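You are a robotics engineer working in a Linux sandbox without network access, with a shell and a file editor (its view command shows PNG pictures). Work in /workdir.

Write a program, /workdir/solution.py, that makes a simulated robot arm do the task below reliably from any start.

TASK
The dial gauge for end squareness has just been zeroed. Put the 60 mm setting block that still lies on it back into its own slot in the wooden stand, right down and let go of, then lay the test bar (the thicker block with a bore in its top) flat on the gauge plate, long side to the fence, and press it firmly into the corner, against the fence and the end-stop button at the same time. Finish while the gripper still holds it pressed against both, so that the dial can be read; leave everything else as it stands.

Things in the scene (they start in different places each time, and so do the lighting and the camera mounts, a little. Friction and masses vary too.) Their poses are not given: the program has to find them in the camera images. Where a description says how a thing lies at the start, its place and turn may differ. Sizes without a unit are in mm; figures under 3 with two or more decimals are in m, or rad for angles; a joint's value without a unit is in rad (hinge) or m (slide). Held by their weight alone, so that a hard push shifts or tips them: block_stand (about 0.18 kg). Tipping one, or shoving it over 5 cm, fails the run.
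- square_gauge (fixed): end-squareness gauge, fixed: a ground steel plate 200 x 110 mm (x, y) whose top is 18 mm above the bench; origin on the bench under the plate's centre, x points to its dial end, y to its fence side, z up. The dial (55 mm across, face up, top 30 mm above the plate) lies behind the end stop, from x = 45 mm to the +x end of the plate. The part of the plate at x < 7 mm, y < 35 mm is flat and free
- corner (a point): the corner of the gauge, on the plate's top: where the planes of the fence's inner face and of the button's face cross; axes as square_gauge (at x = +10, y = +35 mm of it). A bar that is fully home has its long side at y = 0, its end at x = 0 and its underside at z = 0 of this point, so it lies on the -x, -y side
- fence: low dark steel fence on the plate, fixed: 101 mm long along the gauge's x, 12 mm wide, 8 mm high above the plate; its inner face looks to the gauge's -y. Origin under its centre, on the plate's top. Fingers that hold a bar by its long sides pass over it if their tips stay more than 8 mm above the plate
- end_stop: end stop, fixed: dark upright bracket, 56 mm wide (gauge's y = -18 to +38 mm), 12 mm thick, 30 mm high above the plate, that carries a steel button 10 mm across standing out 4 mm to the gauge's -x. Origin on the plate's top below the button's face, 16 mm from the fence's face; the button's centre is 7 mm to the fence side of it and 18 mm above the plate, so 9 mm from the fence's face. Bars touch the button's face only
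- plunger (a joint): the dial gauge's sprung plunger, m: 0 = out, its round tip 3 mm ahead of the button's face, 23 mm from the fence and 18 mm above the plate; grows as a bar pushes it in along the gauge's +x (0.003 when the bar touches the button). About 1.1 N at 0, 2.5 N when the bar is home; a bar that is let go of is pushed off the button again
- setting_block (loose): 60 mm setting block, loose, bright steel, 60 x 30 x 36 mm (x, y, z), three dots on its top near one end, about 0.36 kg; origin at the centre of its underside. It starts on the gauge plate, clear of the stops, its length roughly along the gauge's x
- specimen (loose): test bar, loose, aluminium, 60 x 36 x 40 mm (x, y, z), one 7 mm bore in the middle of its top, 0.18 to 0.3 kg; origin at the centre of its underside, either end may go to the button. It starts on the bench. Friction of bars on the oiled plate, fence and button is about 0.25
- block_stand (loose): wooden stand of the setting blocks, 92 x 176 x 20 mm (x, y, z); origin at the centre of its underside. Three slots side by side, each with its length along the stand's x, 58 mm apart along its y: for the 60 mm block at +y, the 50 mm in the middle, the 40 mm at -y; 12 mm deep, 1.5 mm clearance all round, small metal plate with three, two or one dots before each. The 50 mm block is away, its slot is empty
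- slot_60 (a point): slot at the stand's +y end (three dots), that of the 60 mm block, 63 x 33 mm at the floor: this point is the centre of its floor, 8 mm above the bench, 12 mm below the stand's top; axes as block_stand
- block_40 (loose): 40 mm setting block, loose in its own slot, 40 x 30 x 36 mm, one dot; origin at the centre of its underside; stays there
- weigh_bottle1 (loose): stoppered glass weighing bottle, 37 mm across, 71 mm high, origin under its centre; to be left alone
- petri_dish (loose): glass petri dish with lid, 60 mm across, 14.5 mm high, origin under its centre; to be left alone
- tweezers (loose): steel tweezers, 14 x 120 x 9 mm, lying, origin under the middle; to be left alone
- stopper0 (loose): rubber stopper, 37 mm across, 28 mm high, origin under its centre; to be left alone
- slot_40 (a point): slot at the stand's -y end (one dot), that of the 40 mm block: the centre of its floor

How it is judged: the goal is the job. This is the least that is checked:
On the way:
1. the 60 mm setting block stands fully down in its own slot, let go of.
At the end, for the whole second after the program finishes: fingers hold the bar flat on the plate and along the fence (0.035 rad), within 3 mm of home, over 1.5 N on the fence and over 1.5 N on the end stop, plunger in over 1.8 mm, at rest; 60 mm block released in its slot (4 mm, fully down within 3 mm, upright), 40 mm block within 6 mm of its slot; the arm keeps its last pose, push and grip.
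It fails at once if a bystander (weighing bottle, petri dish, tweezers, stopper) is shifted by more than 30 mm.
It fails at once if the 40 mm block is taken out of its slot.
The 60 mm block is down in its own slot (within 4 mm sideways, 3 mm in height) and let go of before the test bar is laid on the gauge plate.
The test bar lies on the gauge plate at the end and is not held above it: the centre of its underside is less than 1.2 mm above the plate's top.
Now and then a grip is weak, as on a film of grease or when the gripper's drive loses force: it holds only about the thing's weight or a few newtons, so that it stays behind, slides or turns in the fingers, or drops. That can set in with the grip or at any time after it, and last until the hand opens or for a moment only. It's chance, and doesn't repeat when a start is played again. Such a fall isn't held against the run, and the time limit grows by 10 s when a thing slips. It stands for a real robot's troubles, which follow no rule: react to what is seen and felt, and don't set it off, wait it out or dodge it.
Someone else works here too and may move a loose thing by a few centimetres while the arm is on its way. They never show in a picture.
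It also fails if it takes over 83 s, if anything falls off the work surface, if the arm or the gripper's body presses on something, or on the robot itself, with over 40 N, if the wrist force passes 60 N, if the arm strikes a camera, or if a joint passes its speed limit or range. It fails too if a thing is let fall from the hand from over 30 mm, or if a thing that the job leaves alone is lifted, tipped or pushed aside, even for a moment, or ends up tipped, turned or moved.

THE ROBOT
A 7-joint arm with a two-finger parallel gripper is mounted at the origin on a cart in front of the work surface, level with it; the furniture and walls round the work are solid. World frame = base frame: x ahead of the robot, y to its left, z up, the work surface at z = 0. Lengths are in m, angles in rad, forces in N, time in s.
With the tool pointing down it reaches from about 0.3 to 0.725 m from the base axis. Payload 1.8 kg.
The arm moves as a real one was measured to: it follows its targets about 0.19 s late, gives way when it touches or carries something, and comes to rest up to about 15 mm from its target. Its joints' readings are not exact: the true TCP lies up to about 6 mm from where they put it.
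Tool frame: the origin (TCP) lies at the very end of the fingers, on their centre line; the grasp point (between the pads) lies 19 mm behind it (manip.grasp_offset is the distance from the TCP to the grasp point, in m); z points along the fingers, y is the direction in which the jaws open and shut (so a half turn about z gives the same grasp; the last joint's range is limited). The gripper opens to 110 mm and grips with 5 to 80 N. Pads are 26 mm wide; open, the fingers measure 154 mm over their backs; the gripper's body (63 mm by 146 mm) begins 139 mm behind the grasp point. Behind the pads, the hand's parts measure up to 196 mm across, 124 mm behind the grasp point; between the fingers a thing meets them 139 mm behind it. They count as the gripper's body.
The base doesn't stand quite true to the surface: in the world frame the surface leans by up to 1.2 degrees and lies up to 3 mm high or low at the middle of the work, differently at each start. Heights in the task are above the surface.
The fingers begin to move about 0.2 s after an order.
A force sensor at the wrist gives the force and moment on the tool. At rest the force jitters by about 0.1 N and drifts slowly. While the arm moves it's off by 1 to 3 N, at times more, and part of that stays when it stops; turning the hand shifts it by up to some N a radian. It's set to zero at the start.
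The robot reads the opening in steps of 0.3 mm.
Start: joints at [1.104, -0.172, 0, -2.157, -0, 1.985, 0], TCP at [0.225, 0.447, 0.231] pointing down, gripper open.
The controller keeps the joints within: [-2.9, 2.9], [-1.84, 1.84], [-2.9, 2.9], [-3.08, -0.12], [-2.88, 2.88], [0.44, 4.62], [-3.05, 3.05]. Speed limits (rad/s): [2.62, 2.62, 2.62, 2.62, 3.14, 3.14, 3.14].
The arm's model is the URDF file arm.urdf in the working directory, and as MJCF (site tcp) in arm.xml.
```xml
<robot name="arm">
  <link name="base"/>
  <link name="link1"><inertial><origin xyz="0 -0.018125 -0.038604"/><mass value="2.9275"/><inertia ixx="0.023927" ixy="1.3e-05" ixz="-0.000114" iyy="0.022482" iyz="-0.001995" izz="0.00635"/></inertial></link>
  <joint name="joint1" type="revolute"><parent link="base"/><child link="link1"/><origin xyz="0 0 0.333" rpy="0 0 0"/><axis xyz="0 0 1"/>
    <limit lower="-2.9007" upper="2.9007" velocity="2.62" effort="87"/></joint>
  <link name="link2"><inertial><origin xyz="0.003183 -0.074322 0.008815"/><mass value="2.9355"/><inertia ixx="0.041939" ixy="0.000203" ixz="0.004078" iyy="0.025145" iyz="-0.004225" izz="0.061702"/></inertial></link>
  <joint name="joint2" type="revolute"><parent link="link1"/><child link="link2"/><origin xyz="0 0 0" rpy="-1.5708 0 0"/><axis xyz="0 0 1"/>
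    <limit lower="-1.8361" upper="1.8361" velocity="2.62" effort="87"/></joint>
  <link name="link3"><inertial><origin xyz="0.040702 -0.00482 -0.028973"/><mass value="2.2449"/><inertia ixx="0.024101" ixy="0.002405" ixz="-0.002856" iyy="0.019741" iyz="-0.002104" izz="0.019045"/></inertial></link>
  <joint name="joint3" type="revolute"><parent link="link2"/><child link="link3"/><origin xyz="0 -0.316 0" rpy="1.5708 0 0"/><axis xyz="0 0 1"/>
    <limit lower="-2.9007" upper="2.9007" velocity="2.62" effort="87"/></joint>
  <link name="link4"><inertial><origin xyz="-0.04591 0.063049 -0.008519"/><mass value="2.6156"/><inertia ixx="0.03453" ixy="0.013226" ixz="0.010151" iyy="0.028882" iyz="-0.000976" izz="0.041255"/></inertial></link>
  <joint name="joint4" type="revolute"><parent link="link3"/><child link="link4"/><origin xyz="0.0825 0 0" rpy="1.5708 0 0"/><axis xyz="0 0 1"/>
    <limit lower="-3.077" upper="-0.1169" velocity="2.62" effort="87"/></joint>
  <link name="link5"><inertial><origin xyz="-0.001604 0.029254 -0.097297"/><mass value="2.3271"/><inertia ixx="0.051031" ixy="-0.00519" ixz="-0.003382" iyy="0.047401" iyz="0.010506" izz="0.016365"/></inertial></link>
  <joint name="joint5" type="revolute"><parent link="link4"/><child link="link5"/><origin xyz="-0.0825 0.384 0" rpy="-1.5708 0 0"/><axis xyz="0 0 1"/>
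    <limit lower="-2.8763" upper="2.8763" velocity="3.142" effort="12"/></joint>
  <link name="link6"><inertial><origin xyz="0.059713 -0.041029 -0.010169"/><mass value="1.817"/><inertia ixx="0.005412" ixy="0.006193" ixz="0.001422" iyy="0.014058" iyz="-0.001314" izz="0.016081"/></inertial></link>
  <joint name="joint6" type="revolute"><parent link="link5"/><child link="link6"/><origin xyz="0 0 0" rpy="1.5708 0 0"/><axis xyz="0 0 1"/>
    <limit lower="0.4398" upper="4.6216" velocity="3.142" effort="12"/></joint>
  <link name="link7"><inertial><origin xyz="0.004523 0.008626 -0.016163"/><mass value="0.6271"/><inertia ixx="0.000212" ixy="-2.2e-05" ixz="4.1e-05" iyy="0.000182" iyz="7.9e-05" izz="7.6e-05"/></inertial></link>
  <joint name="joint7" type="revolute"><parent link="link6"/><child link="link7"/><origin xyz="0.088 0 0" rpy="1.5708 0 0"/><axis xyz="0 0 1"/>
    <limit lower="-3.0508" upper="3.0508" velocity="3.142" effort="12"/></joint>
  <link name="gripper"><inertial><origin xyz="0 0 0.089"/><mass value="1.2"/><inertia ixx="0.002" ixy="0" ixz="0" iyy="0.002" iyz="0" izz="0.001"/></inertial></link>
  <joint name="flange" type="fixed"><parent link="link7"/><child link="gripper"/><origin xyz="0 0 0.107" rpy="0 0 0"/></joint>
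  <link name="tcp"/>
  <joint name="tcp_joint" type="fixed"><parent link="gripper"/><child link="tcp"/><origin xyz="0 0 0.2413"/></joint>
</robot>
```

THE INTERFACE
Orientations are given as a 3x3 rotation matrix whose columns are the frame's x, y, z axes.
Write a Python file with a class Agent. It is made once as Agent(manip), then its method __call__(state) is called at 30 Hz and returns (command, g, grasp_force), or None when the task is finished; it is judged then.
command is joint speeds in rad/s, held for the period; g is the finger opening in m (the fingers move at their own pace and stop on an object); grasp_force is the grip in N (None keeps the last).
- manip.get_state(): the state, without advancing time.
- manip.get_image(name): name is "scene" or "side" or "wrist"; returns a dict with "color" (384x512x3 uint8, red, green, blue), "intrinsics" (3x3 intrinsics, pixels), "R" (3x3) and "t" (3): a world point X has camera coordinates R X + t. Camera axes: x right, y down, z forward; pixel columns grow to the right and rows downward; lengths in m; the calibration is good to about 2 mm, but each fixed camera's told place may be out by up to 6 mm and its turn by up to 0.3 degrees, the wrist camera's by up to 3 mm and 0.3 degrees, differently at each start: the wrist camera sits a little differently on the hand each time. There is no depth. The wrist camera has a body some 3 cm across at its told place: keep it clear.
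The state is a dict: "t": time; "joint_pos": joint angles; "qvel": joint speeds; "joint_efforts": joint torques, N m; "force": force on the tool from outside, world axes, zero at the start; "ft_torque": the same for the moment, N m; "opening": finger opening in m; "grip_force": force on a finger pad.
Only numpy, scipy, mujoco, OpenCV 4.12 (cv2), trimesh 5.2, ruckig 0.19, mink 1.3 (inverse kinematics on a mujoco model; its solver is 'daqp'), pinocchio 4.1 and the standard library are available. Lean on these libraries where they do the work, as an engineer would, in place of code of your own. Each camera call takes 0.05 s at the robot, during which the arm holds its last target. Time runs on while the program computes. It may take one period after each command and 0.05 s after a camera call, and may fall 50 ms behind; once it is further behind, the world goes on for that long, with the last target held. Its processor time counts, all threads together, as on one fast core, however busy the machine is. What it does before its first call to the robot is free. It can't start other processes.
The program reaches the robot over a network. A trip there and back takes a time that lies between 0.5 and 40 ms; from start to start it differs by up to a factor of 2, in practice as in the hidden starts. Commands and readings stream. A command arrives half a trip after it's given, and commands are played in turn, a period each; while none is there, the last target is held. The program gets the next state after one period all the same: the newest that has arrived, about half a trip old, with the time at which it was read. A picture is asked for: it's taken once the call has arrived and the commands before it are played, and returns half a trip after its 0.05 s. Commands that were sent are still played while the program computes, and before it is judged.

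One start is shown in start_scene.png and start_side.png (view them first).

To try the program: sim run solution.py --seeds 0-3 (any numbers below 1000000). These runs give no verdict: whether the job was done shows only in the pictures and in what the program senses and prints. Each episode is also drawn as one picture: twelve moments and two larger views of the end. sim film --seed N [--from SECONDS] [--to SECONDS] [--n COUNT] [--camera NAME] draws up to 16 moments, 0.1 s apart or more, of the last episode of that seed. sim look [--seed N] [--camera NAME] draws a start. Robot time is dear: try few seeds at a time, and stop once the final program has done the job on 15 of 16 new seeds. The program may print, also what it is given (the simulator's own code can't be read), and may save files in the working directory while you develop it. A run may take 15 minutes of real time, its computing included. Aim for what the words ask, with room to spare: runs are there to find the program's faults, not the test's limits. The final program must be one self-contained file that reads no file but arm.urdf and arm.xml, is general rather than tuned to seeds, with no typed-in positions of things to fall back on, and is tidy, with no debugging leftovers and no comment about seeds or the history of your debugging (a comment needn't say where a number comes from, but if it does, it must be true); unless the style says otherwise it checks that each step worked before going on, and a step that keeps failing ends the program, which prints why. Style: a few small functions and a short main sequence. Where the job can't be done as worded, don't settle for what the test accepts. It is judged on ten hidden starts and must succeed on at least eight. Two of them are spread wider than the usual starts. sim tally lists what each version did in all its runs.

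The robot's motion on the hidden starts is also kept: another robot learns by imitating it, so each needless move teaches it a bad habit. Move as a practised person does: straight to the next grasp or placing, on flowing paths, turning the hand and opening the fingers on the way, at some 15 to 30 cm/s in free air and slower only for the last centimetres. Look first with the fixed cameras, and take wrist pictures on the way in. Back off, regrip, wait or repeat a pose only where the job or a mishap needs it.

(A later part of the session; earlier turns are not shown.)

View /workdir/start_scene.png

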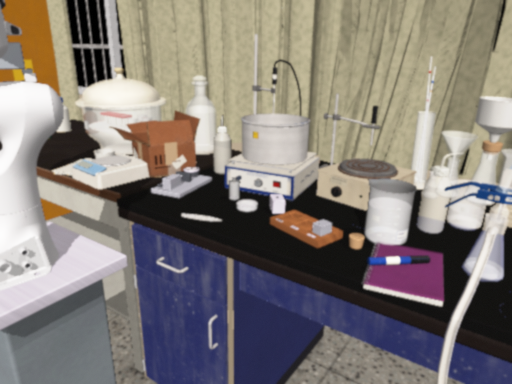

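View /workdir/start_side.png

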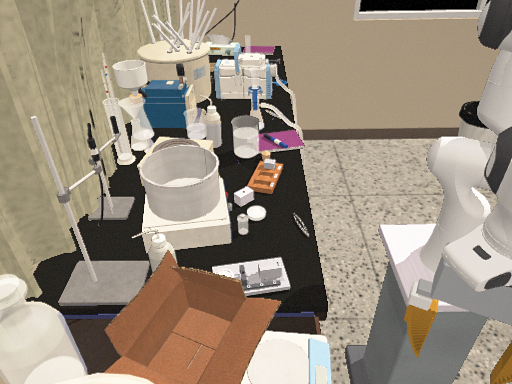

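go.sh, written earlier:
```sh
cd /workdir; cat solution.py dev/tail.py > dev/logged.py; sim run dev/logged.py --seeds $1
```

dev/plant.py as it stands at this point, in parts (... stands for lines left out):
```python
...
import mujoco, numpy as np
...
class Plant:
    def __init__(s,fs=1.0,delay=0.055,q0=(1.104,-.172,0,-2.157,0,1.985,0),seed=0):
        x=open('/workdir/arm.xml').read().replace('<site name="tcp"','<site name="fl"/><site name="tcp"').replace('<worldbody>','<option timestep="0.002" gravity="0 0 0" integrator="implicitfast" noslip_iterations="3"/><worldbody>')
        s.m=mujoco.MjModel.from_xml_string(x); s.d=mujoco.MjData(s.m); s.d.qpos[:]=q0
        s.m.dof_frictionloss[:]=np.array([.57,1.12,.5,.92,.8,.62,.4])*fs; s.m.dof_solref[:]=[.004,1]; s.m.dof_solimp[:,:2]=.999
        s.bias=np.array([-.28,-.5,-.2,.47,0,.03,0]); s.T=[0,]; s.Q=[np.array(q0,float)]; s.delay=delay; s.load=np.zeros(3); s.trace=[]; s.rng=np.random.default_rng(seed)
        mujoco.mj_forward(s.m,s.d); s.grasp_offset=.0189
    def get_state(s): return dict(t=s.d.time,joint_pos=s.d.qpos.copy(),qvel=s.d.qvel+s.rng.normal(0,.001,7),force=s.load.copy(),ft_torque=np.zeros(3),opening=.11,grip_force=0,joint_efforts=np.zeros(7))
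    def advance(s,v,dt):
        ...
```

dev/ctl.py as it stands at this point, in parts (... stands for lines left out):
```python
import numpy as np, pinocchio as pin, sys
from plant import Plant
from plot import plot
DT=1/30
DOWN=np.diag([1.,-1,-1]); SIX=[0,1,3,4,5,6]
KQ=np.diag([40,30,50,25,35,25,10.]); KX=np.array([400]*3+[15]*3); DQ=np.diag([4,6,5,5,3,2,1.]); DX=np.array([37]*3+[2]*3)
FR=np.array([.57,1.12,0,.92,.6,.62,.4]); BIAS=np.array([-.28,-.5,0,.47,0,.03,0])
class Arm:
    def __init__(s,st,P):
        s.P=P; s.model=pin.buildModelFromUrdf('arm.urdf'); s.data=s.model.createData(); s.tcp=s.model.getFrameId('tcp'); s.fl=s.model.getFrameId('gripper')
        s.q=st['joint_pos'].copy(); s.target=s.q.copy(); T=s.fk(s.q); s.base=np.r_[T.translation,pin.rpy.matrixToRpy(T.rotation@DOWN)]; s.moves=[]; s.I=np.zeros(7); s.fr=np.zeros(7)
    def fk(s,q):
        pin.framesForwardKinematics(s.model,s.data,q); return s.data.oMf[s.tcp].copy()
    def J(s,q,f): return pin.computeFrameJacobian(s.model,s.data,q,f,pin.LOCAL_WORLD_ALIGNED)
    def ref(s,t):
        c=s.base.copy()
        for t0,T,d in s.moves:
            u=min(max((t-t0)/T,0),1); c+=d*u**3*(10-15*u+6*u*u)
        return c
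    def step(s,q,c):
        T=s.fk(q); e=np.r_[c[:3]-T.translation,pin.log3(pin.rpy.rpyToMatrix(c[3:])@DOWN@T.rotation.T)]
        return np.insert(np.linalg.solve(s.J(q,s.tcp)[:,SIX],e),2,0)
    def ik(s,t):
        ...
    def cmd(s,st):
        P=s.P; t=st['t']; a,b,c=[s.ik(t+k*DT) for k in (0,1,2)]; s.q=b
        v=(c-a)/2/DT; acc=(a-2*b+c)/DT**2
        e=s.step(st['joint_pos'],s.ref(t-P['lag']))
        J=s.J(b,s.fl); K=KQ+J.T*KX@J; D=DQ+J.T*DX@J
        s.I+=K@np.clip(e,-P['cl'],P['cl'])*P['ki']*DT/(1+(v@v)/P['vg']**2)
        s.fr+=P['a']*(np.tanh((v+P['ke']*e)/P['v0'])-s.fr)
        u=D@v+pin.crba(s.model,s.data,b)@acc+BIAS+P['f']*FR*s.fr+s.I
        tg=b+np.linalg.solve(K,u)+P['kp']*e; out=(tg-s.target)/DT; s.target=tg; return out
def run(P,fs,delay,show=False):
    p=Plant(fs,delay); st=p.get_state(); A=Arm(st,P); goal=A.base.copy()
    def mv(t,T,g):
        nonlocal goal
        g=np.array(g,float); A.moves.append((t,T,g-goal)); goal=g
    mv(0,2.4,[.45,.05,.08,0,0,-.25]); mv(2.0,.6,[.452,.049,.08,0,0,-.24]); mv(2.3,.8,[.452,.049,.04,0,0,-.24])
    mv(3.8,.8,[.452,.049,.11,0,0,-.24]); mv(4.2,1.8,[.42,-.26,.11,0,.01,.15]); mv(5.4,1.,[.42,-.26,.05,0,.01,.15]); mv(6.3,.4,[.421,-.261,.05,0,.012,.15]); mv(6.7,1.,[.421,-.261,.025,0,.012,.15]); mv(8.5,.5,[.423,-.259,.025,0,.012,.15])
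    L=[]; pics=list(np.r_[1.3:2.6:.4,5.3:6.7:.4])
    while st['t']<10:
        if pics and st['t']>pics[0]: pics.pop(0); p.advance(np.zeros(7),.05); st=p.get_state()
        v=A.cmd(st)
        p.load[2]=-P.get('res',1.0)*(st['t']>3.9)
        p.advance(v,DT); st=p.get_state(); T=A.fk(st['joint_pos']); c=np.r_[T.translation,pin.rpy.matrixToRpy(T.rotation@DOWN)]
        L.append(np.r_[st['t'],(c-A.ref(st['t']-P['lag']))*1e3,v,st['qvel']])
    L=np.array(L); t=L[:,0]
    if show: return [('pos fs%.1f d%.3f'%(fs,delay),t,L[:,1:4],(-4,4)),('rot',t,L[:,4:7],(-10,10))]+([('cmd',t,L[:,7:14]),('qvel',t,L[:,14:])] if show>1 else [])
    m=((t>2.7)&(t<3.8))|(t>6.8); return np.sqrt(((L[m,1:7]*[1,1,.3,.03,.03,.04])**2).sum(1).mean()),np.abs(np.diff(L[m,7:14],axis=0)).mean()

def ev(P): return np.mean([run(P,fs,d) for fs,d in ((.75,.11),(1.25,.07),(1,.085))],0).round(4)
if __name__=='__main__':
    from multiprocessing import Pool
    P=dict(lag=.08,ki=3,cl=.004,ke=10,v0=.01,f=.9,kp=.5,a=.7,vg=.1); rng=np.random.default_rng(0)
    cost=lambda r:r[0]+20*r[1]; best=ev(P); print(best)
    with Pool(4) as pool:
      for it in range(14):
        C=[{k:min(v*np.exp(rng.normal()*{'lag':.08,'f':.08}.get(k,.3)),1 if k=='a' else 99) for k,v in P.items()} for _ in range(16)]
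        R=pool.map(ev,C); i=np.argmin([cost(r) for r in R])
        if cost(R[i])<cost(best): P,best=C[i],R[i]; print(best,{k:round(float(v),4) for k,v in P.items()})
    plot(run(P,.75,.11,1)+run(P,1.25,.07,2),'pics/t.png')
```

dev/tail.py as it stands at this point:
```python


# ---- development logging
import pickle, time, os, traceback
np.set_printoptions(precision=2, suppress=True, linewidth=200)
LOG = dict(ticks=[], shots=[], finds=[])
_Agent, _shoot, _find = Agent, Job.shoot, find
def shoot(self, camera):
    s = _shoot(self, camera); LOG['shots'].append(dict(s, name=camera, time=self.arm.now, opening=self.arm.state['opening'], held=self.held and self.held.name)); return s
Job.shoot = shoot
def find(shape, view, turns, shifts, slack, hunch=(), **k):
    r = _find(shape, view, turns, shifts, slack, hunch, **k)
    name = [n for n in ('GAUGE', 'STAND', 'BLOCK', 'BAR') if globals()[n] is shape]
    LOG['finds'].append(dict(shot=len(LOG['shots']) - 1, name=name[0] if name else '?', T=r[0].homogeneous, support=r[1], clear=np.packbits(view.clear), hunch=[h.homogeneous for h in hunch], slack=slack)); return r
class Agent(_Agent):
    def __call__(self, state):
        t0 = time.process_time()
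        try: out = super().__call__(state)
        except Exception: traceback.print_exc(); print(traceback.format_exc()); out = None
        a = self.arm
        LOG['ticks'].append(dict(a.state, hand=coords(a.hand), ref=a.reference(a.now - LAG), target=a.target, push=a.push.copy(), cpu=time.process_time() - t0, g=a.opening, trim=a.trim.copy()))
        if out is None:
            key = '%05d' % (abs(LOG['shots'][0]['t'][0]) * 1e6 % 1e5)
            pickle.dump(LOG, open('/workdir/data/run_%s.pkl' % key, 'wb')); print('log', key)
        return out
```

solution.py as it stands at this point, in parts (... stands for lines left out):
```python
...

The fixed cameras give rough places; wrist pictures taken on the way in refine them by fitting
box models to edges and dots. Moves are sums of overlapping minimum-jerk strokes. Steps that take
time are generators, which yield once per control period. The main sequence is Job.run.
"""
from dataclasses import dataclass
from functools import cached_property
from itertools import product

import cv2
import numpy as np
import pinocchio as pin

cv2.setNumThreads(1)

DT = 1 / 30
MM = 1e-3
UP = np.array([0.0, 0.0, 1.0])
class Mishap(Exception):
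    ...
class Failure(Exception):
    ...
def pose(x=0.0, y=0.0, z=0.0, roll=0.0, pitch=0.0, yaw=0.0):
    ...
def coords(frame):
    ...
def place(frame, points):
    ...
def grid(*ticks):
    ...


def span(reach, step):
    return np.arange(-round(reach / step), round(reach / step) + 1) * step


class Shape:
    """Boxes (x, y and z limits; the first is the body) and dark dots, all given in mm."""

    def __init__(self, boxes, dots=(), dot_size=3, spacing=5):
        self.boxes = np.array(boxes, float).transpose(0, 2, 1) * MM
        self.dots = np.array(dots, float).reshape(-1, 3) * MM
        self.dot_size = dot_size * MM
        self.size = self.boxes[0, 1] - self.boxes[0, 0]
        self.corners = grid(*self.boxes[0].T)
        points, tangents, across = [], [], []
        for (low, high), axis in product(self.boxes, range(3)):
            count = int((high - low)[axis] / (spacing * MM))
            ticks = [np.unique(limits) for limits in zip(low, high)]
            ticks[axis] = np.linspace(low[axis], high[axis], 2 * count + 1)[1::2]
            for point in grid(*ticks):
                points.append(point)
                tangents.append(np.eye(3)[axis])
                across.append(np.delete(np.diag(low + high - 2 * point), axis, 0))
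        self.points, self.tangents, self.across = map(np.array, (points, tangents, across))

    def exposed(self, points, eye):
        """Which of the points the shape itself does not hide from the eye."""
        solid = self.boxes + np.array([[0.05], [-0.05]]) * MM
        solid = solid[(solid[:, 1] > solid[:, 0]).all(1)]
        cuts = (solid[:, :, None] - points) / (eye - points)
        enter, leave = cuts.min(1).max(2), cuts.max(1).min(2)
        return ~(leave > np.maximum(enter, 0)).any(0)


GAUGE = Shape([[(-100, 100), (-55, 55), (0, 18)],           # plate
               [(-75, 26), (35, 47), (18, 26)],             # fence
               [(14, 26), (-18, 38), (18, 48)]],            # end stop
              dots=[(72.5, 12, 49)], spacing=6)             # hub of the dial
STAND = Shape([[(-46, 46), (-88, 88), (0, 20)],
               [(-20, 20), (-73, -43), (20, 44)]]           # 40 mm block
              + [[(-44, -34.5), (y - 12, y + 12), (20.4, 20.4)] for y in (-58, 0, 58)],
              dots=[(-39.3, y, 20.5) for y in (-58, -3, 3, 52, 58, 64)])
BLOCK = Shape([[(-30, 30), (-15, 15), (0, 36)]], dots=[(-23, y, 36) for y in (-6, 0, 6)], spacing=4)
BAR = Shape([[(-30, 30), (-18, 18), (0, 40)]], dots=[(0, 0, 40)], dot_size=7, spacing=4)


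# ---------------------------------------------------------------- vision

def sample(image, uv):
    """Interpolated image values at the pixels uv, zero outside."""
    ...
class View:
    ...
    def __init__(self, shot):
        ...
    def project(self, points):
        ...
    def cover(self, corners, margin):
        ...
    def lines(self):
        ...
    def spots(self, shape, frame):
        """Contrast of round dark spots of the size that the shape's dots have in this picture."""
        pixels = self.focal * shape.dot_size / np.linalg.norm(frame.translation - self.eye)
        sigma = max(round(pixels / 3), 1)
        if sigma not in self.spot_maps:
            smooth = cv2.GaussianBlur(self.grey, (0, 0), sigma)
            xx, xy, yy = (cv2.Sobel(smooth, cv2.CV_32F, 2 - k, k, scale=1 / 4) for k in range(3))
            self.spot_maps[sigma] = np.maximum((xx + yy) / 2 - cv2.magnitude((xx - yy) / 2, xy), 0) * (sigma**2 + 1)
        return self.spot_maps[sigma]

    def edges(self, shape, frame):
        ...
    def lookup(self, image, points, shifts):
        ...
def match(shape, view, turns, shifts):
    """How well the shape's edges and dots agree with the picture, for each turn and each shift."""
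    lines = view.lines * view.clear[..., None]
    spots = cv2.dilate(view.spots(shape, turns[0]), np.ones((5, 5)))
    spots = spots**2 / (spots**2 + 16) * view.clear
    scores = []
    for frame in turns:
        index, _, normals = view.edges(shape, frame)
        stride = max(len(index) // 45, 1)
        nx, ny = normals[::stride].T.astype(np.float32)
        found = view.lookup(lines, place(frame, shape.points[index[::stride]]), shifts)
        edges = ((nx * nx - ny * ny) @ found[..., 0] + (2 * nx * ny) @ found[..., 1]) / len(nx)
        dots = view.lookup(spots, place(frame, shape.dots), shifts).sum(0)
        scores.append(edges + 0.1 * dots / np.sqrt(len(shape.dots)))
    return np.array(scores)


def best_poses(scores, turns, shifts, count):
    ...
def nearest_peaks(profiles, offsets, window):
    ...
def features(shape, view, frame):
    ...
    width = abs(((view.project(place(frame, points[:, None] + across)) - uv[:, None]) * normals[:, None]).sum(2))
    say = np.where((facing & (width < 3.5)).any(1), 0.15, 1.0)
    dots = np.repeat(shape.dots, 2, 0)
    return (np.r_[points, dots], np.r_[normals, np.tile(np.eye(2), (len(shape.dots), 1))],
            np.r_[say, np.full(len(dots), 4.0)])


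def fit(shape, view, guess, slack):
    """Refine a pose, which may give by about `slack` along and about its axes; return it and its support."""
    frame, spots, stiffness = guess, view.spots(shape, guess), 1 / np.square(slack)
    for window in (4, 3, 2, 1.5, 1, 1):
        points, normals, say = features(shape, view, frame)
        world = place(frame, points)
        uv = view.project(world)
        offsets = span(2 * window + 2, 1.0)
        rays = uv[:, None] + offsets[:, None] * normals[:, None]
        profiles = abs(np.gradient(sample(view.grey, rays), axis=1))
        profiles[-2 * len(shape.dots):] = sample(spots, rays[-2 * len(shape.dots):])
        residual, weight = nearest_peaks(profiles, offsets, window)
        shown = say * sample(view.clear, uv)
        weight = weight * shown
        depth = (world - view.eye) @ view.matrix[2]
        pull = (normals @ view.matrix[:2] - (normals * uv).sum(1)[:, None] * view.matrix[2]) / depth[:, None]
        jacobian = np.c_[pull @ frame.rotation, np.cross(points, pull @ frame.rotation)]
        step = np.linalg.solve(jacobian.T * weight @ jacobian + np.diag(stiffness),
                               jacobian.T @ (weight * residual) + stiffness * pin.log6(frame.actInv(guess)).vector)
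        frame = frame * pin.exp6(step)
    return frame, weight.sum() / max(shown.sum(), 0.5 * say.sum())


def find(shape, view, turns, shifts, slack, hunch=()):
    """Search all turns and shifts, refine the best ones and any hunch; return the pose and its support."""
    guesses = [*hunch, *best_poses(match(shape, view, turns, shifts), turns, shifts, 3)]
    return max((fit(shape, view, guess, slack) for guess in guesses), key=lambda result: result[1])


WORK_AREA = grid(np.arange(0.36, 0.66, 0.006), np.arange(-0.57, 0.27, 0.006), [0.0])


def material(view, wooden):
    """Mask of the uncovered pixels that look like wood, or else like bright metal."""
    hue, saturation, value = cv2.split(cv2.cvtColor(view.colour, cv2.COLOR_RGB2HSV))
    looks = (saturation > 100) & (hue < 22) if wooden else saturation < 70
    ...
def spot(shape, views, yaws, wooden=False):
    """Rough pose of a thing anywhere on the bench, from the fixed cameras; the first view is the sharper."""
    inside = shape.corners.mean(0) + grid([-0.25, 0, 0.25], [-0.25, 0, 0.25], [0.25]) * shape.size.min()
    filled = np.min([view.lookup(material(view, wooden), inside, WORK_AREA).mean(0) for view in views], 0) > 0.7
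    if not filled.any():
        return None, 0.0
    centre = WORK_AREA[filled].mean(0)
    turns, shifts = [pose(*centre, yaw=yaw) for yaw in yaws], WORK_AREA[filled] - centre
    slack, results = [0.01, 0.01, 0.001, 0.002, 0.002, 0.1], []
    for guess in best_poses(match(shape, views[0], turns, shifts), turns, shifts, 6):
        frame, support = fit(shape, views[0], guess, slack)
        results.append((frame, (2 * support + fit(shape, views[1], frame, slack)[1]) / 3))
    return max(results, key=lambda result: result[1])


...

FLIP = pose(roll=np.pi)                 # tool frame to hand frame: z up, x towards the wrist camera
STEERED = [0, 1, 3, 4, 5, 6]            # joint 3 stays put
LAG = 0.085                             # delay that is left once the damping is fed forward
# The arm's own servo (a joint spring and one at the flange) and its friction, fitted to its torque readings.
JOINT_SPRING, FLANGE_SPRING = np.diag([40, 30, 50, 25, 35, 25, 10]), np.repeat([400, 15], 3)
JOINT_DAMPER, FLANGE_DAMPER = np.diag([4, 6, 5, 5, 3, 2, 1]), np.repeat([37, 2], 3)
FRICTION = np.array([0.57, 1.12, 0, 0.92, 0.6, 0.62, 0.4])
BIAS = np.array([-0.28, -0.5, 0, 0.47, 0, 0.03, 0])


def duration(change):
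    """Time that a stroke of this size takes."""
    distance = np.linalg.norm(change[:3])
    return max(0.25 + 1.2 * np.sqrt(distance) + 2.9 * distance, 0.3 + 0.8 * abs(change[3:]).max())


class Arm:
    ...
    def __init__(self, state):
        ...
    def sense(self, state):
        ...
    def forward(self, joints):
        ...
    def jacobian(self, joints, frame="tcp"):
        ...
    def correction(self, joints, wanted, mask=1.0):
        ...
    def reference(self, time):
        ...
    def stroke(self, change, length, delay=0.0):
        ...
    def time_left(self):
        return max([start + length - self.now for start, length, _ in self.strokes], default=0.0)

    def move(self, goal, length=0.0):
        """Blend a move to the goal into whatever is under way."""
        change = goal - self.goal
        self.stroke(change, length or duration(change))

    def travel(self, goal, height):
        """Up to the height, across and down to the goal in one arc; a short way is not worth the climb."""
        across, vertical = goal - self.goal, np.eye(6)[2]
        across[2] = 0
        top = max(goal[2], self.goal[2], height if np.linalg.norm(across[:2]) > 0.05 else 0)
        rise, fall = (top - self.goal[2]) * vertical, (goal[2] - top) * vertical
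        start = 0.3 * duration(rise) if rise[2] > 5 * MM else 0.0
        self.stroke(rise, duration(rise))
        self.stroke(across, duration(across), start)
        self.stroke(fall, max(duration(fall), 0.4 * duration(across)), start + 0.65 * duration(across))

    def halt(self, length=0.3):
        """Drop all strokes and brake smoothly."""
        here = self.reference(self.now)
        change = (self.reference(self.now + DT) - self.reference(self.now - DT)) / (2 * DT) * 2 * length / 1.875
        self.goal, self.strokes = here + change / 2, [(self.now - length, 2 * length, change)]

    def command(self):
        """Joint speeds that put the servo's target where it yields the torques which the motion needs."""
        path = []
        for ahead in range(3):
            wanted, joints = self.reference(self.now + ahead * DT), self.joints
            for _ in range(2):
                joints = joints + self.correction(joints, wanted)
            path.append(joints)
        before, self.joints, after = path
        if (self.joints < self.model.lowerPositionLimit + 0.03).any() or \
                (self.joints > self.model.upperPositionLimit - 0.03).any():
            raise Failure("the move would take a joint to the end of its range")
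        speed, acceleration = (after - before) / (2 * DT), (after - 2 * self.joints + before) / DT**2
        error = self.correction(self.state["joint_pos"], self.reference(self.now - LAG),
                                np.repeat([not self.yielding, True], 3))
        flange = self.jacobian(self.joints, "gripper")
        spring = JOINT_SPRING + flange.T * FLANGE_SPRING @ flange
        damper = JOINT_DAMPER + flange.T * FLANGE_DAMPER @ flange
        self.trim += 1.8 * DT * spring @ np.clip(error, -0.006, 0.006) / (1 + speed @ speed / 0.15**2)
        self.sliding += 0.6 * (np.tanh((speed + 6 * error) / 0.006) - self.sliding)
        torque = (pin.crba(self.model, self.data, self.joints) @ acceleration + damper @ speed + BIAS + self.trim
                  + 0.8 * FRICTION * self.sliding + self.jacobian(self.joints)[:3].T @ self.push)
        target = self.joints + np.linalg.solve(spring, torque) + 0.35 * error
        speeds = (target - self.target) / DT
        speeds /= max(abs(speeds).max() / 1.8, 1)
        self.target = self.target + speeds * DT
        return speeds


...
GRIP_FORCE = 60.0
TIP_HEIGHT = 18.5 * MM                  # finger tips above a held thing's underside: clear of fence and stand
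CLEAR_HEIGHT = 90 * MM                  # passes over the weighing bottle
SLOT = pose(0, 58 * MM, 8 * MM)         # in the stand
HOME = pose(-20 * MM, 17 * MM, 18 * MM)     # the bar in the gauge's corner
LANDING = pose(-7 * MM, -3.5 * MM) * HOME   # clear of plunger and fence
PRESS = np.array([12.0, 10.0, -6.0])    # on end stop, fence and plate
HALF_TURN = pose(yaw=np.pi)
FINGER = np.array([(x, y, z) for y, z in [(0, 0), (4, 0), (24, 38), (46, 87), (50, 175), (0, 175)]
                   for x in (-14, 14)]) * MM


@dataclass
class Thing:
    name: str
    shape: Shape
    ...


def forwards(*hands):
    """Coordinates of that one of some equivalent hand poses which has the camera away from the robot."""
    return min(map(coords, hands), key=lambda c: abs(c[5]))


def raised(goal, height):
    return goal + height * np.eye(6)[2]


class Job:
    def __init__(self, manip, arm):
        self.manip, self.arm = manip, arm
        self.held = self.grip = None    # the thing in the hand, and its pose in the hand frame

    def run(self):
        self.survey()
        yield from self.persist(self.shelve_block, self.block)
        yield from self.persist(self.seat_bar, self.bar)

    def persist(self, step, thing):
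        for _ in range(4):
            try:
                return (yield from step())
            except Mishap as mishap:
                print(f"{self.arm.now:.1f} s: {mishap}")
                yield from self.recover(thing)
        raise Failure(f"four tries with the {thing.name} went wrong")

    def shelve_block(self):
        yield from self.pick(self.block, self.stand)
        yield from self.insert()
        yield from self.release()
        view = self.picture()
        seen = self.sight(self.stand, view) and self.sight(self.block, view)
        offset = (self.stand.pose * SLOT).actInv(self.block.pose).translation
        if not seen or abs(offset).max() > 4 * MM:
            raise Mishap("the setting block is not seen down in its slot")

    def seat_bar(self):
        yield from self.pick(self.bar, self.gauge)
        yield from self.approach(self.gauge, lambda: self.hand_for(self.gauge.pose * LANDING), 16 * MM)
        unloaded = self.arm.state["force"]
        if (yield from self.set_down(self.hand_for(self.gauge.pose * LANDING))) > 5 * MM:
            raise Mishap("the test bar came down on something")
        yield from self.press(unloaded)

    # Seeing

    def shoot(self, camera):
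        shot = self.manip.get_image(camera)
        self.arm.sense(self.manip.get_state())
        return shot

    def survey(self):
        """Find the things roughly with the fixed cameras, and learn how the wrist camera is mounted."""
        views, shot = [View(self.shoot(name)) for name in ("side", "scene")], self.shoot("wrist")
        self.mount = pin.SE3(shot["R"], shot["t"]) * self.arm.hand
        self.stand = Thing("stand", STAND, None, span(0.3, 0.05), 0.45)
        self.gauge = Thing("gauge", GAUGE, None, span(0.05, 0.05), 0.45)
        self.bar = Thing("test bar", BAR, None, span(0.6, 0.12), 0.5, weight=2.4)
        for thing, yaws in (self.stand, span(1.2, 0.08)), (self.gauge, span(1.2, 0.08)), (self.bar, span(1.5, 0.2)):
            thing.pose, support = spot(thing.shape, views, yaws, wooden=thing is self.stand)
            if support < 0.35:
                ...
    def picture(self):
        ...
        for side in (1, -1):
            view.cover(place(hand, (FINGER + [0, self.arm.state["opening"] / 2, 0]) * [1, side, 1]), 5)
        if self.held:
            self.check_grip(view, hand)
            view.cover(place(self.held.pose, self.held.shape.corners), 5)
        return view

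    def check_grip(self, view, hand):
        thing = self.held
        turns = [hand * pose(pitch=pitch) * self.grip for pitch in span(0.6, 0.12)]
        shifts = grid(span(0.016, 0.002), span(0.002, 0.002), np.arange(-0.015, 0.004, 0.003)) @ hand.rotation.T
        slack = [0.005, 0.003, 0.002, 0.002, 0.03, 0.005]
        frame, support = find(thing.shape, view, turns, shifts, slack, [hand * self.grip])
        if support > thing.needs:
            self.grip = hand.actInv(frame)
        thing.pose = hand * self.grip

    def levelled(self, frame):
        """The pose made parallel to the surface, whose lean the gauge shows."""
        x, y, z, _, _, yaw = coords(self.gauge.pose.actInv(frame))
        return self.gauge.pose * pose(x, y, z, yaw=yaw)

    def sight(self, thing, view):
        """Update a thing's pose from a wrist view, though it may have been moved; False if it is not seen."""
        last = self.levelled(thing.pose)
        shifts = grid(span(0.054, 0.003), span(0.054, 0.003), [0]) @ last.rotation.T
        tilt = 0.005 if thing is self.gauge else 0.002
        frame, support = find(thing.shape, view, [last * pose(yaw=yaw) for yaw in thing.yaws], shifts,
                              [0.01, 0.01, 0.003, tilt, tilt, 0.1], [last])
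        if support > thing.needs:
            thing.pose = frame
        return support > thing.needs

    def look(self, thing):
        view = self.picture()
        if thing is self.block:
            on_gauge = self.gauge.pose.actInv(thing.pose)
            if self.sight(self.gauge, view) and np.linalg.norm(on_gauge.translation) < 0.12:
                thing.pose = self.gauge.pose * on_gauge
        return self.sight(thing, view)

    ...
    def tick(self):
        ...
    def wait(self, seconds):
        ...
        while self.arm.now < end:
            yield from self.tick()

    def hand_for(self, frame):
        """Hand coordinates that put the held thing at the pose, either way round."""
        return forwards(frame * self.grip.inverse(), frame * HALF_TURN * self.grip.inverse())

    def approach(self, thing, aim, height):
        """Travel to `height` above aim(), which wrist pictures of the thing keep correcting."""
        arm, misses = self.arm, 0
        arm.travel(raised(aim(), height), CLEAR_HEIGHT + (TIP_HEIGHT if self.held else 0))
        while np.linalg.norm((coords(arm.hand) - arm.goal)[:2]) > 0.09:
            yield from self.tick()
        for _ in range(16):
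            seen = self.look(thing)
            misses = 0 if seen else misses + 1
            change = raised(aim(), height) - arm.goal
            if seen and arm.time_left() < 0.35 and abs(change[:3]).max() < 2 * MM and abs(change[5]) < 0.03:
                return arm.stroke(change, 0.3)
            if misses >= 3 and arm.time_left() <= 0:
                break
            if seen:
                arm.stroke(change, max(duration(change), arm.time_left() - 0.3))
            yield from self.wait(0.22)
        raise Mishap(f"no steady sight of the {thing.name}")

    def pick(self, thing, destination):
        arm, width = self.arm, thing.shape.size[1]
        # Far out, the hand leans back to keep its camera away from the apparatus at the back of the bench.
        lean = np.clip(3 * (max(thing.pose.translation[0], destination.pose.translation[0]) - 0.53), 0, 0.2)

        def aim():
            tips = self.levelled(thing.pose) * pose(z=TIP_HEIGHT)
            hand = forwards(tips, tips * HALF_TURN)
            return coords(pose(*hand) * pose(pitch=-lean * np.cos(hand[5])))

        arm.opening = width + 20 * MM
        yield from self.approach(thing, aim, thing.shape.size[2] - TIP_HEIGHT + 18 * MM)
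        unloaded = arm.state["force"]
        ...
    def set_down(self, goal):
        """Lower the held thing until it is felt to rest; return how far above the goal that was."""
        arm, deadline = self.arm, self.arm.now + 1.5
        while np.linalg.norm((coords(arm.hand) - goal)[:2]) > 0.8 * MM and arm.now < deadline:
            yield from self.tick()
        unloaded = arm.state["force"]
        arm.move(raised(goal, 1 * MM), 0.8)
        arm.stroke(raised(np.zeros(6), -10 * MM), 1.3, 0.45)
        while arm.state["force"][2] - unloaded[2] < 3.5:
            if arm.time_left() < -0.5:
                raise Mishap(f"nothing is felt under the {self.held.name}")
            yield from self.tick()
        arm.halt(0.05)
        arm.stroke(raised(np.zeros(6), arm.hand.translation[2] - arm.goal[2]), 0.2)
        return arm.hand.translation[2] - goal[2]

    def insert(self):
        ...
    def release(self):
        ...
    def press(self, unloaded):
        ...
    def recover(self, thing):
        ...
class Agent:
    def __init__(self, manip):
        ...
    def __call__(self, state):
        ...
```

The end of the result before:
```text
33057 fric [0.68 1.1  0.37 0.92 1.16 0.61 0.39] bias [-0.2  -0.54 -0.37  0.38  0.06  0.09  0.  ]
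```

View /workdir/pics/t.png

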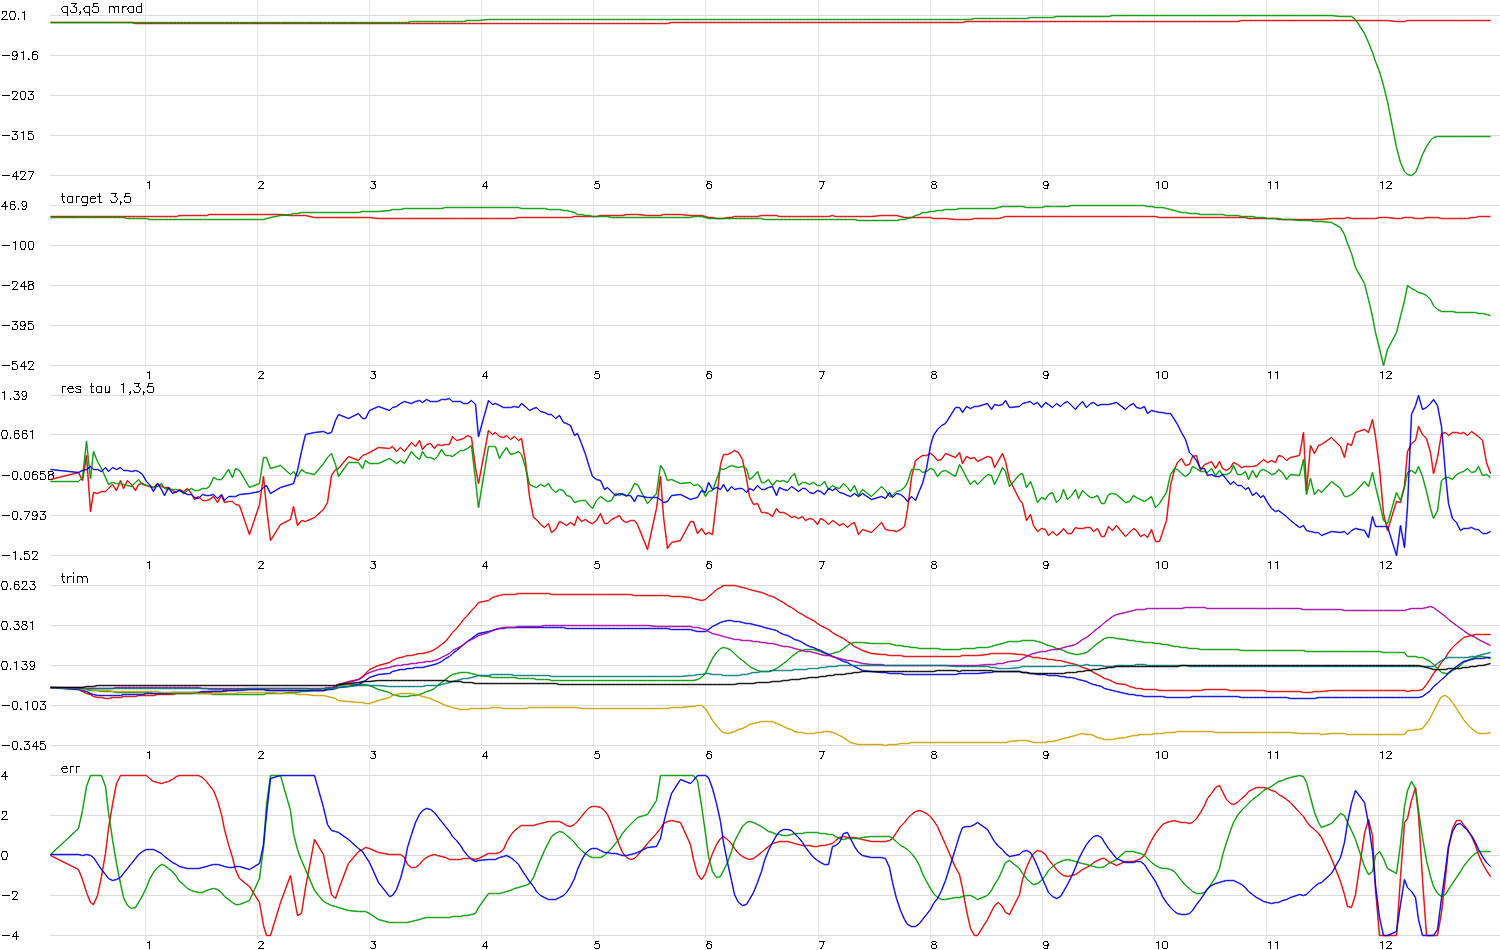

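```bash
cd /workdir; python3 - <<'E'
s=open('dev/plant.py').read()
s=s.replace("[.57,1.12,.5,.92,.8,.62,.4]","[.66,1.1,.37,.92,1.16,.62,.4]").replace("[-.28,-.5,-.2,.47,0,.03,0]","[-.22,-.52,-.25,.42,0.05,.06,0]")
open('dev/plant.py','w').write(s)
s=open('dev/ctl.py').read()
s=s.replace("[.57,1.12,0,.92,.6,.62,.4]","[.66,1.1,0,.92,1.16,.62,.4]").replace("[-.28,-.5,0,.47,0,.03,0]","[-.22,-.52,-.25,.42,0.05,.06,0]")
s=s.replace("def step(s,q,c):","def step(s,q,c,m=1):").replace("[:,SIX],e)","[:,SIX],e*m)").replace("s.ref(t-P['lag']))\n        J","s.ref(t-P['lag']),np.array([1,1,1,P['rot'],P['rot'],1]))\n        J")
s=s.replace("[.45,.05,.08,0,0,-.25]","[.45,.05,.08,0.01,0,-.25]").replace("((.75,.11),(1.25,.07),(1,.085))","((.85,.11),(1.15,.07),(1,.085))")
s=s.replace("P=dict(lag=.08,ki=3,cl=.004,ke=10,v0=.01,f=.9,kp=.5,a=.7,vg=.1)","P=dict(lag=.085,ki=1.8,cl=.006,ke=6,v0=.006,f=.8,kp=.35,a=.6,vg=.15,rot=1)").replace("best=ev(P); print(best)","best=ev(P); print(best,[ev({**P,'rot':r}) for r in (.6,.3)])").replace(".75,.11,1)+run(P,1.25",".85,.11,1)+run(P,1.15")
open('dev/ctl.py','w').write(s)
E
OMP_NUM_THREADS=1 python3 dev/ctl.py
cat > dev/t.py <<'E'
import sys,pickle
sys.path.insert(0,'/workdir')
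from solution import *
np.set_printoptions(precision=2,suppress=True,linewidth=200)
import solution as S
L=pickle.load(open('data/run_33057.pkl','rb'))
for f in L['finds']:
    if f['shot']>16 and f['shot'] not in (20,22,23,31): continue
    sh=getattr(S,f['name']); v=View(L['shots'][f['shot']]); T=pin.SE3(f['T'])
    print(f['shot'],f['name'],sample(v.spots(sh,T),v.project(place(T,sh.dots))))
E
python3 dev/t.py
```

```text
[0.7313 0.008 ] [array([0.744 , 0.0078]), array([0.7519, 0.0081])]
[0.6491 0.0102] {'lag': 0.0875, 'ki': 1.2527, 'cl': 0.006, 'ke': 7.306, 'v0': 0.0041, 'f': 0.8257, 'kp': 0.3982, 'a': 0.7393, 'vg': 0.1052, 'rot': 0.82}
[0.574  0.0137] {'lag': 0.093, 'ki': 1.2311, 'cl': 0.0083, 'ke': 5.4067, 'v0': 0.0032, 'f': 0.9139, 'kp': 0.3754, 'a': 0.6638, 'vg': 0.1076, 'rot': 0.6667}
[0.5798 0.0123] {'lag': 0.0877, 'ki': 1.4877, 'cl': 0.0082, 'ke': 6.1191, 'v0': 0.003, 'f': 0.8686, 'kp': 0.3654, 'a': 0.6629, 'vg': 0.0871, 'rot': 0.7578}
[0.5985 0.011 ] {'lag': 0.0884, 'ki': 1.6261, 'cl': 0.0087, 'ke': 5.7351, 'v0': 0.0025, 'f': 0.8504, 'kp': 0.3288, 'a': 0.6053, 'vg': 0.0626, 'rot': 0.6439}
3 GAUGE [35.05]
3 BLOCK [11.84 12.56  9.33]
4 GAUGE [34.91]
4 BLOCK [12.4  11.64 12.67]
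5 GAUGE [40.59]
5 BLOCK [29.99 28.67 25.83]
6 GAUGE [36.83]
6 BLOCK [40.44 40.55 41.92]
7 GAUGE [30.78]
7 BLOCK [39.61 39.3  39.41]
8 BLOCK [38.09 37.34 41.3 ]
9 BLOCK [23.23 24.18 23.21]
9 STAND [33.17 32.39 30.67 22.5  22.56 21.33]
10 BLOCK [25.71 24.62 25.25]
10 STAND [26.54 24.49 26.48  0.    0.    0.01]
11 STAND [43.97  0.    0.    6.29  5.07  4.33]
11 BLOCK [25.92 26.45 25.09]
12 BAR [61.]
13 BAR [66.28]
14 BAR [38.99]
15 BAR [27.87]
16 BAR [29.02]
16 GAUGE [39.59]
20 BAR [0.03]
22 BAR [0.]
23 BAR [0.]
31 BAR [7.02]
```

```bash
cd /workdir; cat > dev/ed.py <<'E'
class Ed:
    def __init__(s,f='/workdir/solution.py'): s.f=f; s.s=open(f).read()
    def r(s,a,b):
        assert s.s.count(a)==1,(s.s.count(a),a); s.s=s.s.replace(a,b)
    def between(s,a,b,new):
        assert s.s.count(a)==1,a; i=s.s.index(a); j=s.s.index(b,i+1); s.s=s.s[:i]+new+s.s[j:]
    def save(s): open(s.f,'w').write(s.s)
E
cat > dev/t.py <<'E'
from ed import Ed
e=Ed()
e.r("from itertools import product\n","from itertools import product\nfrom typing import NamedTuple\n")
e.r('''    """Boxes (x, y and z limits; the first is the body) and dark dots, all given in mm."""

    def __init__(self, boxes, dots=(), dot_size=3, spacing=5):''','''    """Boxes (x, y and z limits; the first is the body) and dark dots, all given in mm.

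    dot_share is how far a sighting rests on the dots rather than the edges.
    """

    def __init__(self, boxes, dots, dot_size=3, dot_share=0.0, spacing=5):''')
e.r("self.dot_size = dot_size * MM","self.dot_size, self.dot_share = dot_size * MM, dot_share")
e.r("for y in (-6, 0, 6)], spacing=4)","for y in (-6, 0, 6)], dot_share=0.35, spacing=4)")
e.r("dot_size=7, spacing=4)","dot_size=7, dot_share=0.35, spacing=4)")
e.r("self.spot_maps[sigma] = np.maximum((xx + yy) / 2 - cv2.magnitude((xx - yy) / 2, xy), 0) * (sigma**2 + 1)",
"""least_curvature = (xx + yy) / 2 - cv2.magnitude((xx - yy) / 2, xy)
            self.spot_maps[sigma] = np.maximum(least_curvature, 0) * 0.5 * (sigma**2 + 1)""")
e.r("spots**2 + 16","spots**2 + 9")
e.r('''def fit(shape, view, guess, slack):
    """Refine a pose, which may give by about `slack` along and about its axes; return it and its support."""
''','''class Sighting(NamedTuple):
    pose: pin.SE3
    support: float                      # share of the expected features that were found
    evidence: float                     # their number


def fit(shape, view, guess, slack):
    """Refine a pose, which may give by about `slack` along and about its axes."""
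    dots = slice(-2 * len(shape.dots), None)
''')
e.r("profiles[-2 * len(shape.dots):] = sample(spots, rays[-2 * len(shape.dots):])","profiles[dots] = sample(spots, rays[dots])")
e.between("    return frame, weight.sum() / max(","WORK_AREA =",'''    share, dots_share = weight.sum() / max(shown.sum(), 0.5 * say.sum()), weight[dots].sum() / say[dots].sum()
    return Sighting(frame, share + shape.dot_share * (dots_share - share), weight.sum())


def find(shape, view, hunch, turns, shifts, slack):
    """Refine the hunch; if that leaves doubt, see whether another of the turns and shifts is clearly better."""
    first = fit(shape, view, hunch, slack)
    if first.support > 0.8:
        return first
    others = [fit(shape, view, guess, slack)
              for guess in best_poses(match(shape, view, turns, shifts), turns, shifts, 3)]
    rival = max(others, key=lambda seen: seen.support * seen.evidence)
    return rival if rival.support * rival.evidence > 1.2 * first.support * first.evidence else first


''')
e.r('''        frame, support = fit(shape, views[0], guess, slack)
        results.append((frame, (2 * support + fit(shape, views[1], frame, slack)[1]) / 3))''','''        frame, support, _ = fit(shape, views[0], guess, slack)
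        results.append((frame, (2 * support + fit(shape, views[1], frame, slack).support) / 3))''')
e.r("[0.57, 1.12, 0, 0.92, 0.6, 0.62, 0.4]","[0.66, 1.1, 0, 0.92, 1.16, 0.62, 0.4]")
e.r("[-0.28, -0.5, 0, 0.47, 0, 0.03, 0]","[-0.22, -0.52, -0.25, 0.42, 0.05, 0.06, 0]")
e.r('''        error = self.correction(self.state["joint_pos"], self.reference(self.now - LAG),
                                np.repeat([not self.yielding, True], 3))''','''        error = self.correction(self.state["joint_pos"], self.reference(self.now - LAG),
                                [0, 0, 0, 1, 1, 1] if self.yielding else [1, 1, 1, 0.7, 0.7, 1])''')
e.r("1.8 * DT * spring @ np.clip(error, -0.006, 0.006) / (1 + speed @ speed / 0.15**2)","1.6 * DT * spring @ np.clip(error, -0.008, 0.008) / (1 + speed @ speed / 0.1**2)")
e.r("/ 0.006) - self.sliding","/ 0.004) - self.sliding"); e.r("0.8 * FRICTION","0.85 * FRICTION")
e.between("    def travel(","    def halt(",'''    def travel(self, goal, height):
        """To the height, across and down to the goal in one arc; a short way is not worth the climb."""
        across = goal - self.goal
        across[2] = 0
        top = max(goal[2], height if np.linalg.norm(across[:2]) > 0.05 else self.goal[2])
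        across[2] = min(top - self.goal[2], 0)
        rise, fall = vertical(max(top - self.goal[2], 0)), vertical(goal[2] - top)
        start = 0.3 * duration(rise) if rise[2] > 5 * MM else 0.0
        self.stroke(rise, duration(rise))
        self.stroke(across, duration(across), start)
        self.stroke(fall, max(duration(fall), 0.35 * duration(across)), start + 0.68 * duration(across))

''')
e.r("def duration(change):",'''def vertical(height):
    return np.array([0, 0, height, 0, 0, 0], float)


def duration(change):''')
e.r("2.9 * distance","3.1 * distance")
e.between("def raised(","class Job","")
e.between("    def run(self):","    # Seeing",'''    def run(self):
        self.survey()
        yield
        yield from self.persist(self.shelve_block, self.block)
        yield from self.persist(self.seat_bar, self.bar)

    def persist(self, step, thing):
        for tries_left in reversed(range(5)):
            try:
                return (yield from step())
            except Mishap as mishap:
                print(f"{self.arm.now:.1f} s: {mishap}")
            if tries_left:
                yield from self.recover(thing)
        raise Failure(f"five tries with the {thing.name} went wrong")

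    def shelve_block(self):
        yield from self.pick(self.block, self.stand)
        yield from self.insert()
        yield from self.release()
        seen = self.look(self.block)
        offset = (self.stand.pose * SLOT).actInv(self.block.pose).translation
        print("slot", offset * 1e3)
        if not seen or abs(offset).max() > 4 * MM:
            raise Mishap("the setting block is not seen down in its slot")

    def seat_bar(self):
        yield from self.pick(self.bar, self.gauge)
        as_gripped = self.grip
        yield from self.approach(self.gauge, lambda: self.hand_for(self.gauge.pose * LANDING), 16 * MM)
        unloaded = self.arm.state["force"]
        if (yield from self.set_down(self.hand_for(self.gauge.pose * LANDING))) > 5 * MM:
            raise Mishap("the test bar came down on something")
        slid = coords(as_gripped.actInv(self.grip))
        if abs(slid[:3]).max() > 6 * MM or abs(slid[4]) > 0.06:
            raise Mishap("the test bar has shifted in the fingers")
        yield from self.press(unloaded)
        self.sight(self.gauge, self.picture())
        offset = coords((self.gauge.pose * HOME).actInv(self.bar.pose))
        print("home", offset * 1e3)
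        if abs(offset[:3]).max() > 3 * MM or abs(np.sin(offset[3:])).max() > 0.03:
            raise Mishap("the test bar is not seen square in the corner")

''')
e.between("    def check_grip(","    def levelled",'''    def check_grip(self, view, hand):
        thing = self.held
        turns = [hand * PADS * pose(pitch=pitch) * PADS.inverse() * self.grip for pitch in span(0.24, 0.08)]
        shifts = grid(span(0.016, 0.002), span(0.002, 0.002), np.arange(-0.015, 0.004, 0.003)) @ hand.rotation.T
        slack = [0.005, 0.003, 0.001, 0.001, 0.005, 0.002]
        seen = find(thing.shape, view, hand * self.grip, turns, shifts, slack)
        if seen.support > thing.needs:
            self.grip = hand.actInv(seen.pose)
        thing.pose = hand * self.grip

''')
e.r("HALF_TURN = pose(yaw=np.pi)\n","HALF_TURN = pose(yaw=np.pi)\nPADS = pose(z=9 * MM)                   # middle of the pads' contact with a held thing, in the hand\n")
e.between("    def sight(","    # Moving",'''    def ground(self, points):
        """Height above the bench of what a thing would rest on at each of the points."""
        on_gauge, on_stand = (place(thing.pose.inverse(), points)[:, :2] for thing in (self.gauge, self.stand))
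        return np.select([(abs(on_gauge) < GAUGE.size[:2] / 2).all(1),
                          (abs(on_stand - SLOT.translation[:2]) < 4 * MM).all(1),
                          (abs(on_stand) < STAND.size[:2] / 2).all(1)],
                         [GAUGE.size[2], SLOT.translation[2], STAND.size[2]])

    def sight(self, thing, view, reach=0.054, yaws=None):
        """Update a thing's pose from a wrist view, though it may have been moved; False if it is not seen."""
        last = self.levelled(thing.pose)
        shifts = grid(span(reach, 0.003), span(reach, 0.003), [0])
        if thing.weight:
            here = last.translation[None]
            shifts[:, 2] = self.ground(place(last, shifts)) - self.ground(here)
        turns = [last * pose(yaw=yaw) for yaw in (thing.yaws if yaws is None else yaws)]
        tilt = 0.005 if thing is self.gauge else 0.002
        seen = find(thing.shape, view, last, turns, shifts @ last.rotation.T, [0.01, 0.01, 0.003, tilt, tilt, 0.1])
        if seen.support > thing.needs:
            thing.pose = seen.pose
        return seen.support > thing.needs

    def look(self, thing):
        """Sight a thing in a new wrist picture; first the gauge or stand, if the thing lies on it."""
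        view = self.picture()
        for base in (self.gauge, self.stand) if thing.weight else ():
            relative = base.pose.actInv(thing.pose)
            if (abs(relative.translation[:2]) < base.shape.size[:2] / 2).all() and self.sight(base, view):
                thing.pose = base.pose * relative
        return self.sight(thing, view)

''')
e.between("    def approach(","    def pick(",'''    def approach(self, thing, aim, height):
        """Travel to `height` above aim(), which wrist pictures of the thing keep correcting."""
        arm, misses = self.arm, 0

        def arriving():
            return arm.time_left() < 0.4 and np.linalg.norm(arm.hand.translation - arm.goal[:3]) < 25 * MM

        arm.travel(aim() + vertical(height), CLEAR_HEIGHT + (TIP_HEIGHT if self.held else 0))
        while np.linalg.norm((arm.hand.translation - arm.goal[:3])[:2]) > 0.07:
            yield from self.tick()
        for _ in range(16):
            seen, close = self.look(thing), arriving()
            change = aim() + vertical(height) - arm.goal
            misses = 0 if seen else misses + close
            if seen and close and abs(change[:3]).max() < 4 * MM and abs(change[3:]).max() < 0.04:
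                return arm.stroke(change, 0.3)
            if misses == 3:
                break
            if seen:
                arm.stroke(change, max(duration(change), arm.time_left() - 0.3))
            next_look = arm.now + 0.3
            yield from self.wait(0.1)
            while arm.now < next_look and (close or not arriving()):
                yield from self.tick()
        raise (Failure if self.held else Mishap)(f"no steady sight of the {thing.name}")

''')
e.r("arm.move(raised(goal, 1 * MM), 0.8)","arm.move(goal + vertical(1 * MM), 0.8)")
e.r("arm.stroke(raised(np.zeros(6), -10 * MM), 1.3, 0.45)","arm.stroke(vertical(-10 * MM), 1.3, 0.45)")
e.r("raised(np.zeros(6), arm.hand.translation[2] - arm.goal[2])","vertical(arm.hand.translation[2] - arm.goal[2])")
e.between("        self.picture()\n        print(","class Agent",'''        print("press", felt, past * 1e3)

    def recover(self, thing):
        """Stop, let go, and find the thing again."""
        arm = self.arm
        arm.halt()
        if arm.yielding:
            arm.move(coords(arm.hand), 0.2)
        yield from self.release()
        x, y, z, _, _, yaw = coords(self.gauge.pose.actInv(thing.pose))
        thing.pose = self.gauge.pose * pose(x, y, self.ground(thing.pose.translation[None])[0], yaw=yaw)
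        arm.opening = max(arm.opening, thing.shape.size[1] + 20 * MM)
        yield from self.wait(arm.time_left() + 0.1)
        if self.look(thing):
            return
        above = np.r_[thing.pose.translation[:2] - [0.04, 0], 0.14, 0, 0, 0]
        arm.travel(above, CLEAR_HEIGHT)
        yield from self.wait(0.5)
        arm.opening = 0.11
        yield from self.wait(arm.time_left())
        if not self.sight(thing, self.picture(), reach=0.13, yaws=span(np.pi, 0.12)):
            raise Failure(f"the {thing.name} is not seen upright anywhere near where it was left")


''')
e.save()
e=Ed('/workdir/dev/tail.py')
e.r("def find(shape, view, turns, shifts, slack, hunch=(), **k):\n    r = _find(shape, view, turns, shifts, slack, hunch, **k)","def find(shape, view, hunch, turns, shifts, slack):\n    r = _find(shape, view, hunch, turns, shifts, slack)")
e.r("[h.homogeneous for h in hunch]","hunch.homogeneous"); e.save()
E
python3 dev/t.py; sh dev/go.sh 0-3
```

```text
seed 0: ran (23.94 s, 0.83 s of it while the program computed)
  peaks (forces smoothed over 0.04 s; joint_speed as a share of its limit): {'wrist_N': 15.34, 'joint_speed': 0.32}
  printed:
    slot [-0.19  0.21 -3.39]
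    press [12.21  9.28 -6.2 ] [4.75 1.03 0.05]
    home [-1.45  0.46 -3.12  4.33  3.75 -1.18]
    15.3 s: the test bar is not seen square in the corner
    17.1 s: the fingers did not close on the long sides of the test bar
    18.9 s: the fingers did not close on the long sides of the test bar
    20.8 s: the fingers did not close on the long sides of the test bar
    22.6 s: the fingers did not close on the long sides of the test bar
    Stopped: five tries with the test bar went wrong.
    log 33057
seed 1: ran (27.19 s, 0.48 s of it while the program computed)
  peaks (forces smoothed over 0.04 s; joint_speed as a share of its limit): {'wrist_N': 5.77, 'joint_speed': 0.45}
  printed:
    slot [ 0.22 -0.48 -4.57]
    10.2 s: the setting block is not seen down in its slot
    slot [ 0.08  0.75 -4.83]
    13.9 s: the setting block is not seen down in its slot
    slot [ 0.21  0.61 -4.31]
    18.0 s: the setting block is not seen down in its slot
    slot [ 0.08  0.51 -4.66]
    22.0 s: the setting block is not seen down in its slot
    slot [ 0.03  0.52 -4.71]
    25.8 s: the setting block is not seen down in its slot
    Stopped: five tries with the setting block went wrong.
    log 33963
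seed 2: ran (16.6 s, 0.66 s of it while the program computed)
  peaks (forces smoothed over 0.04 s; joint_speed as a share of its limit): {'wrist_N': 15.71, 'joint_speed': 0.55}; upsets: ['specimen was moved 19 mm at 4.8 s']
  printed:
    slot [ 0.43 -0.61 -3.16]
    press [11.91  9.67 -6.26] [ 0.23  0.61 -0.48]
    home [-0.78 -0.17 -1.29  2.56  5.34 -1.44]
    Done: the setting block is in its slot and the test bar is pressed home.
    log 59692
seed 3: ran (37.08 s, 0.82 s of it while the program computed)
  peaks (forces smoothed over 0.04 s; joint_speed as a share of its limit): {'wrist_N': 15.53, 'joint_speed': 0.57}; upsets: ['specimen was moved 25 mm at 2.9 s']
  printed:
    slot [-0.14 -0.38 -3.64]
    16.7 s: the test bar has shifted in the fingers
    press [11.71  9.75 -6.09] [-3.24  3.2   0.49]
    home [-4.6   1.29 -3.34 -2.11  0.45  1.7 ]
    22.9 s: the test bar is not seen square in the corner
    press [11.7   9.6  -5.92] [-3.51  3.28  0.57]
    home [-4.52  1.54 -3.42  0.5   3.    1.7 ]
    28.5 s: the test bar is not seen square in the corner
    press [11.64  9.97 -5.92] [-5.27  3.8   0.58]
    home [  -1.71   -0.34   -1.21   -0.09 -155.36    2.54]
    33.8 s: the test bar is not seen square in the corner
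    Stopped: the test bar is not seen upright anywhere near where it was left.
    log 35205
seed 0 drawn, picture: /workdir/pics/film_18_0.png
seed 1 drawn, picture: /workdir/pics/film_18_1.png
seed 2 drawn, picture: /workdir/pics/film_18_2.png
seed 3 drawn, picture: /workdir/pics/film_18_3.png
4 run
```

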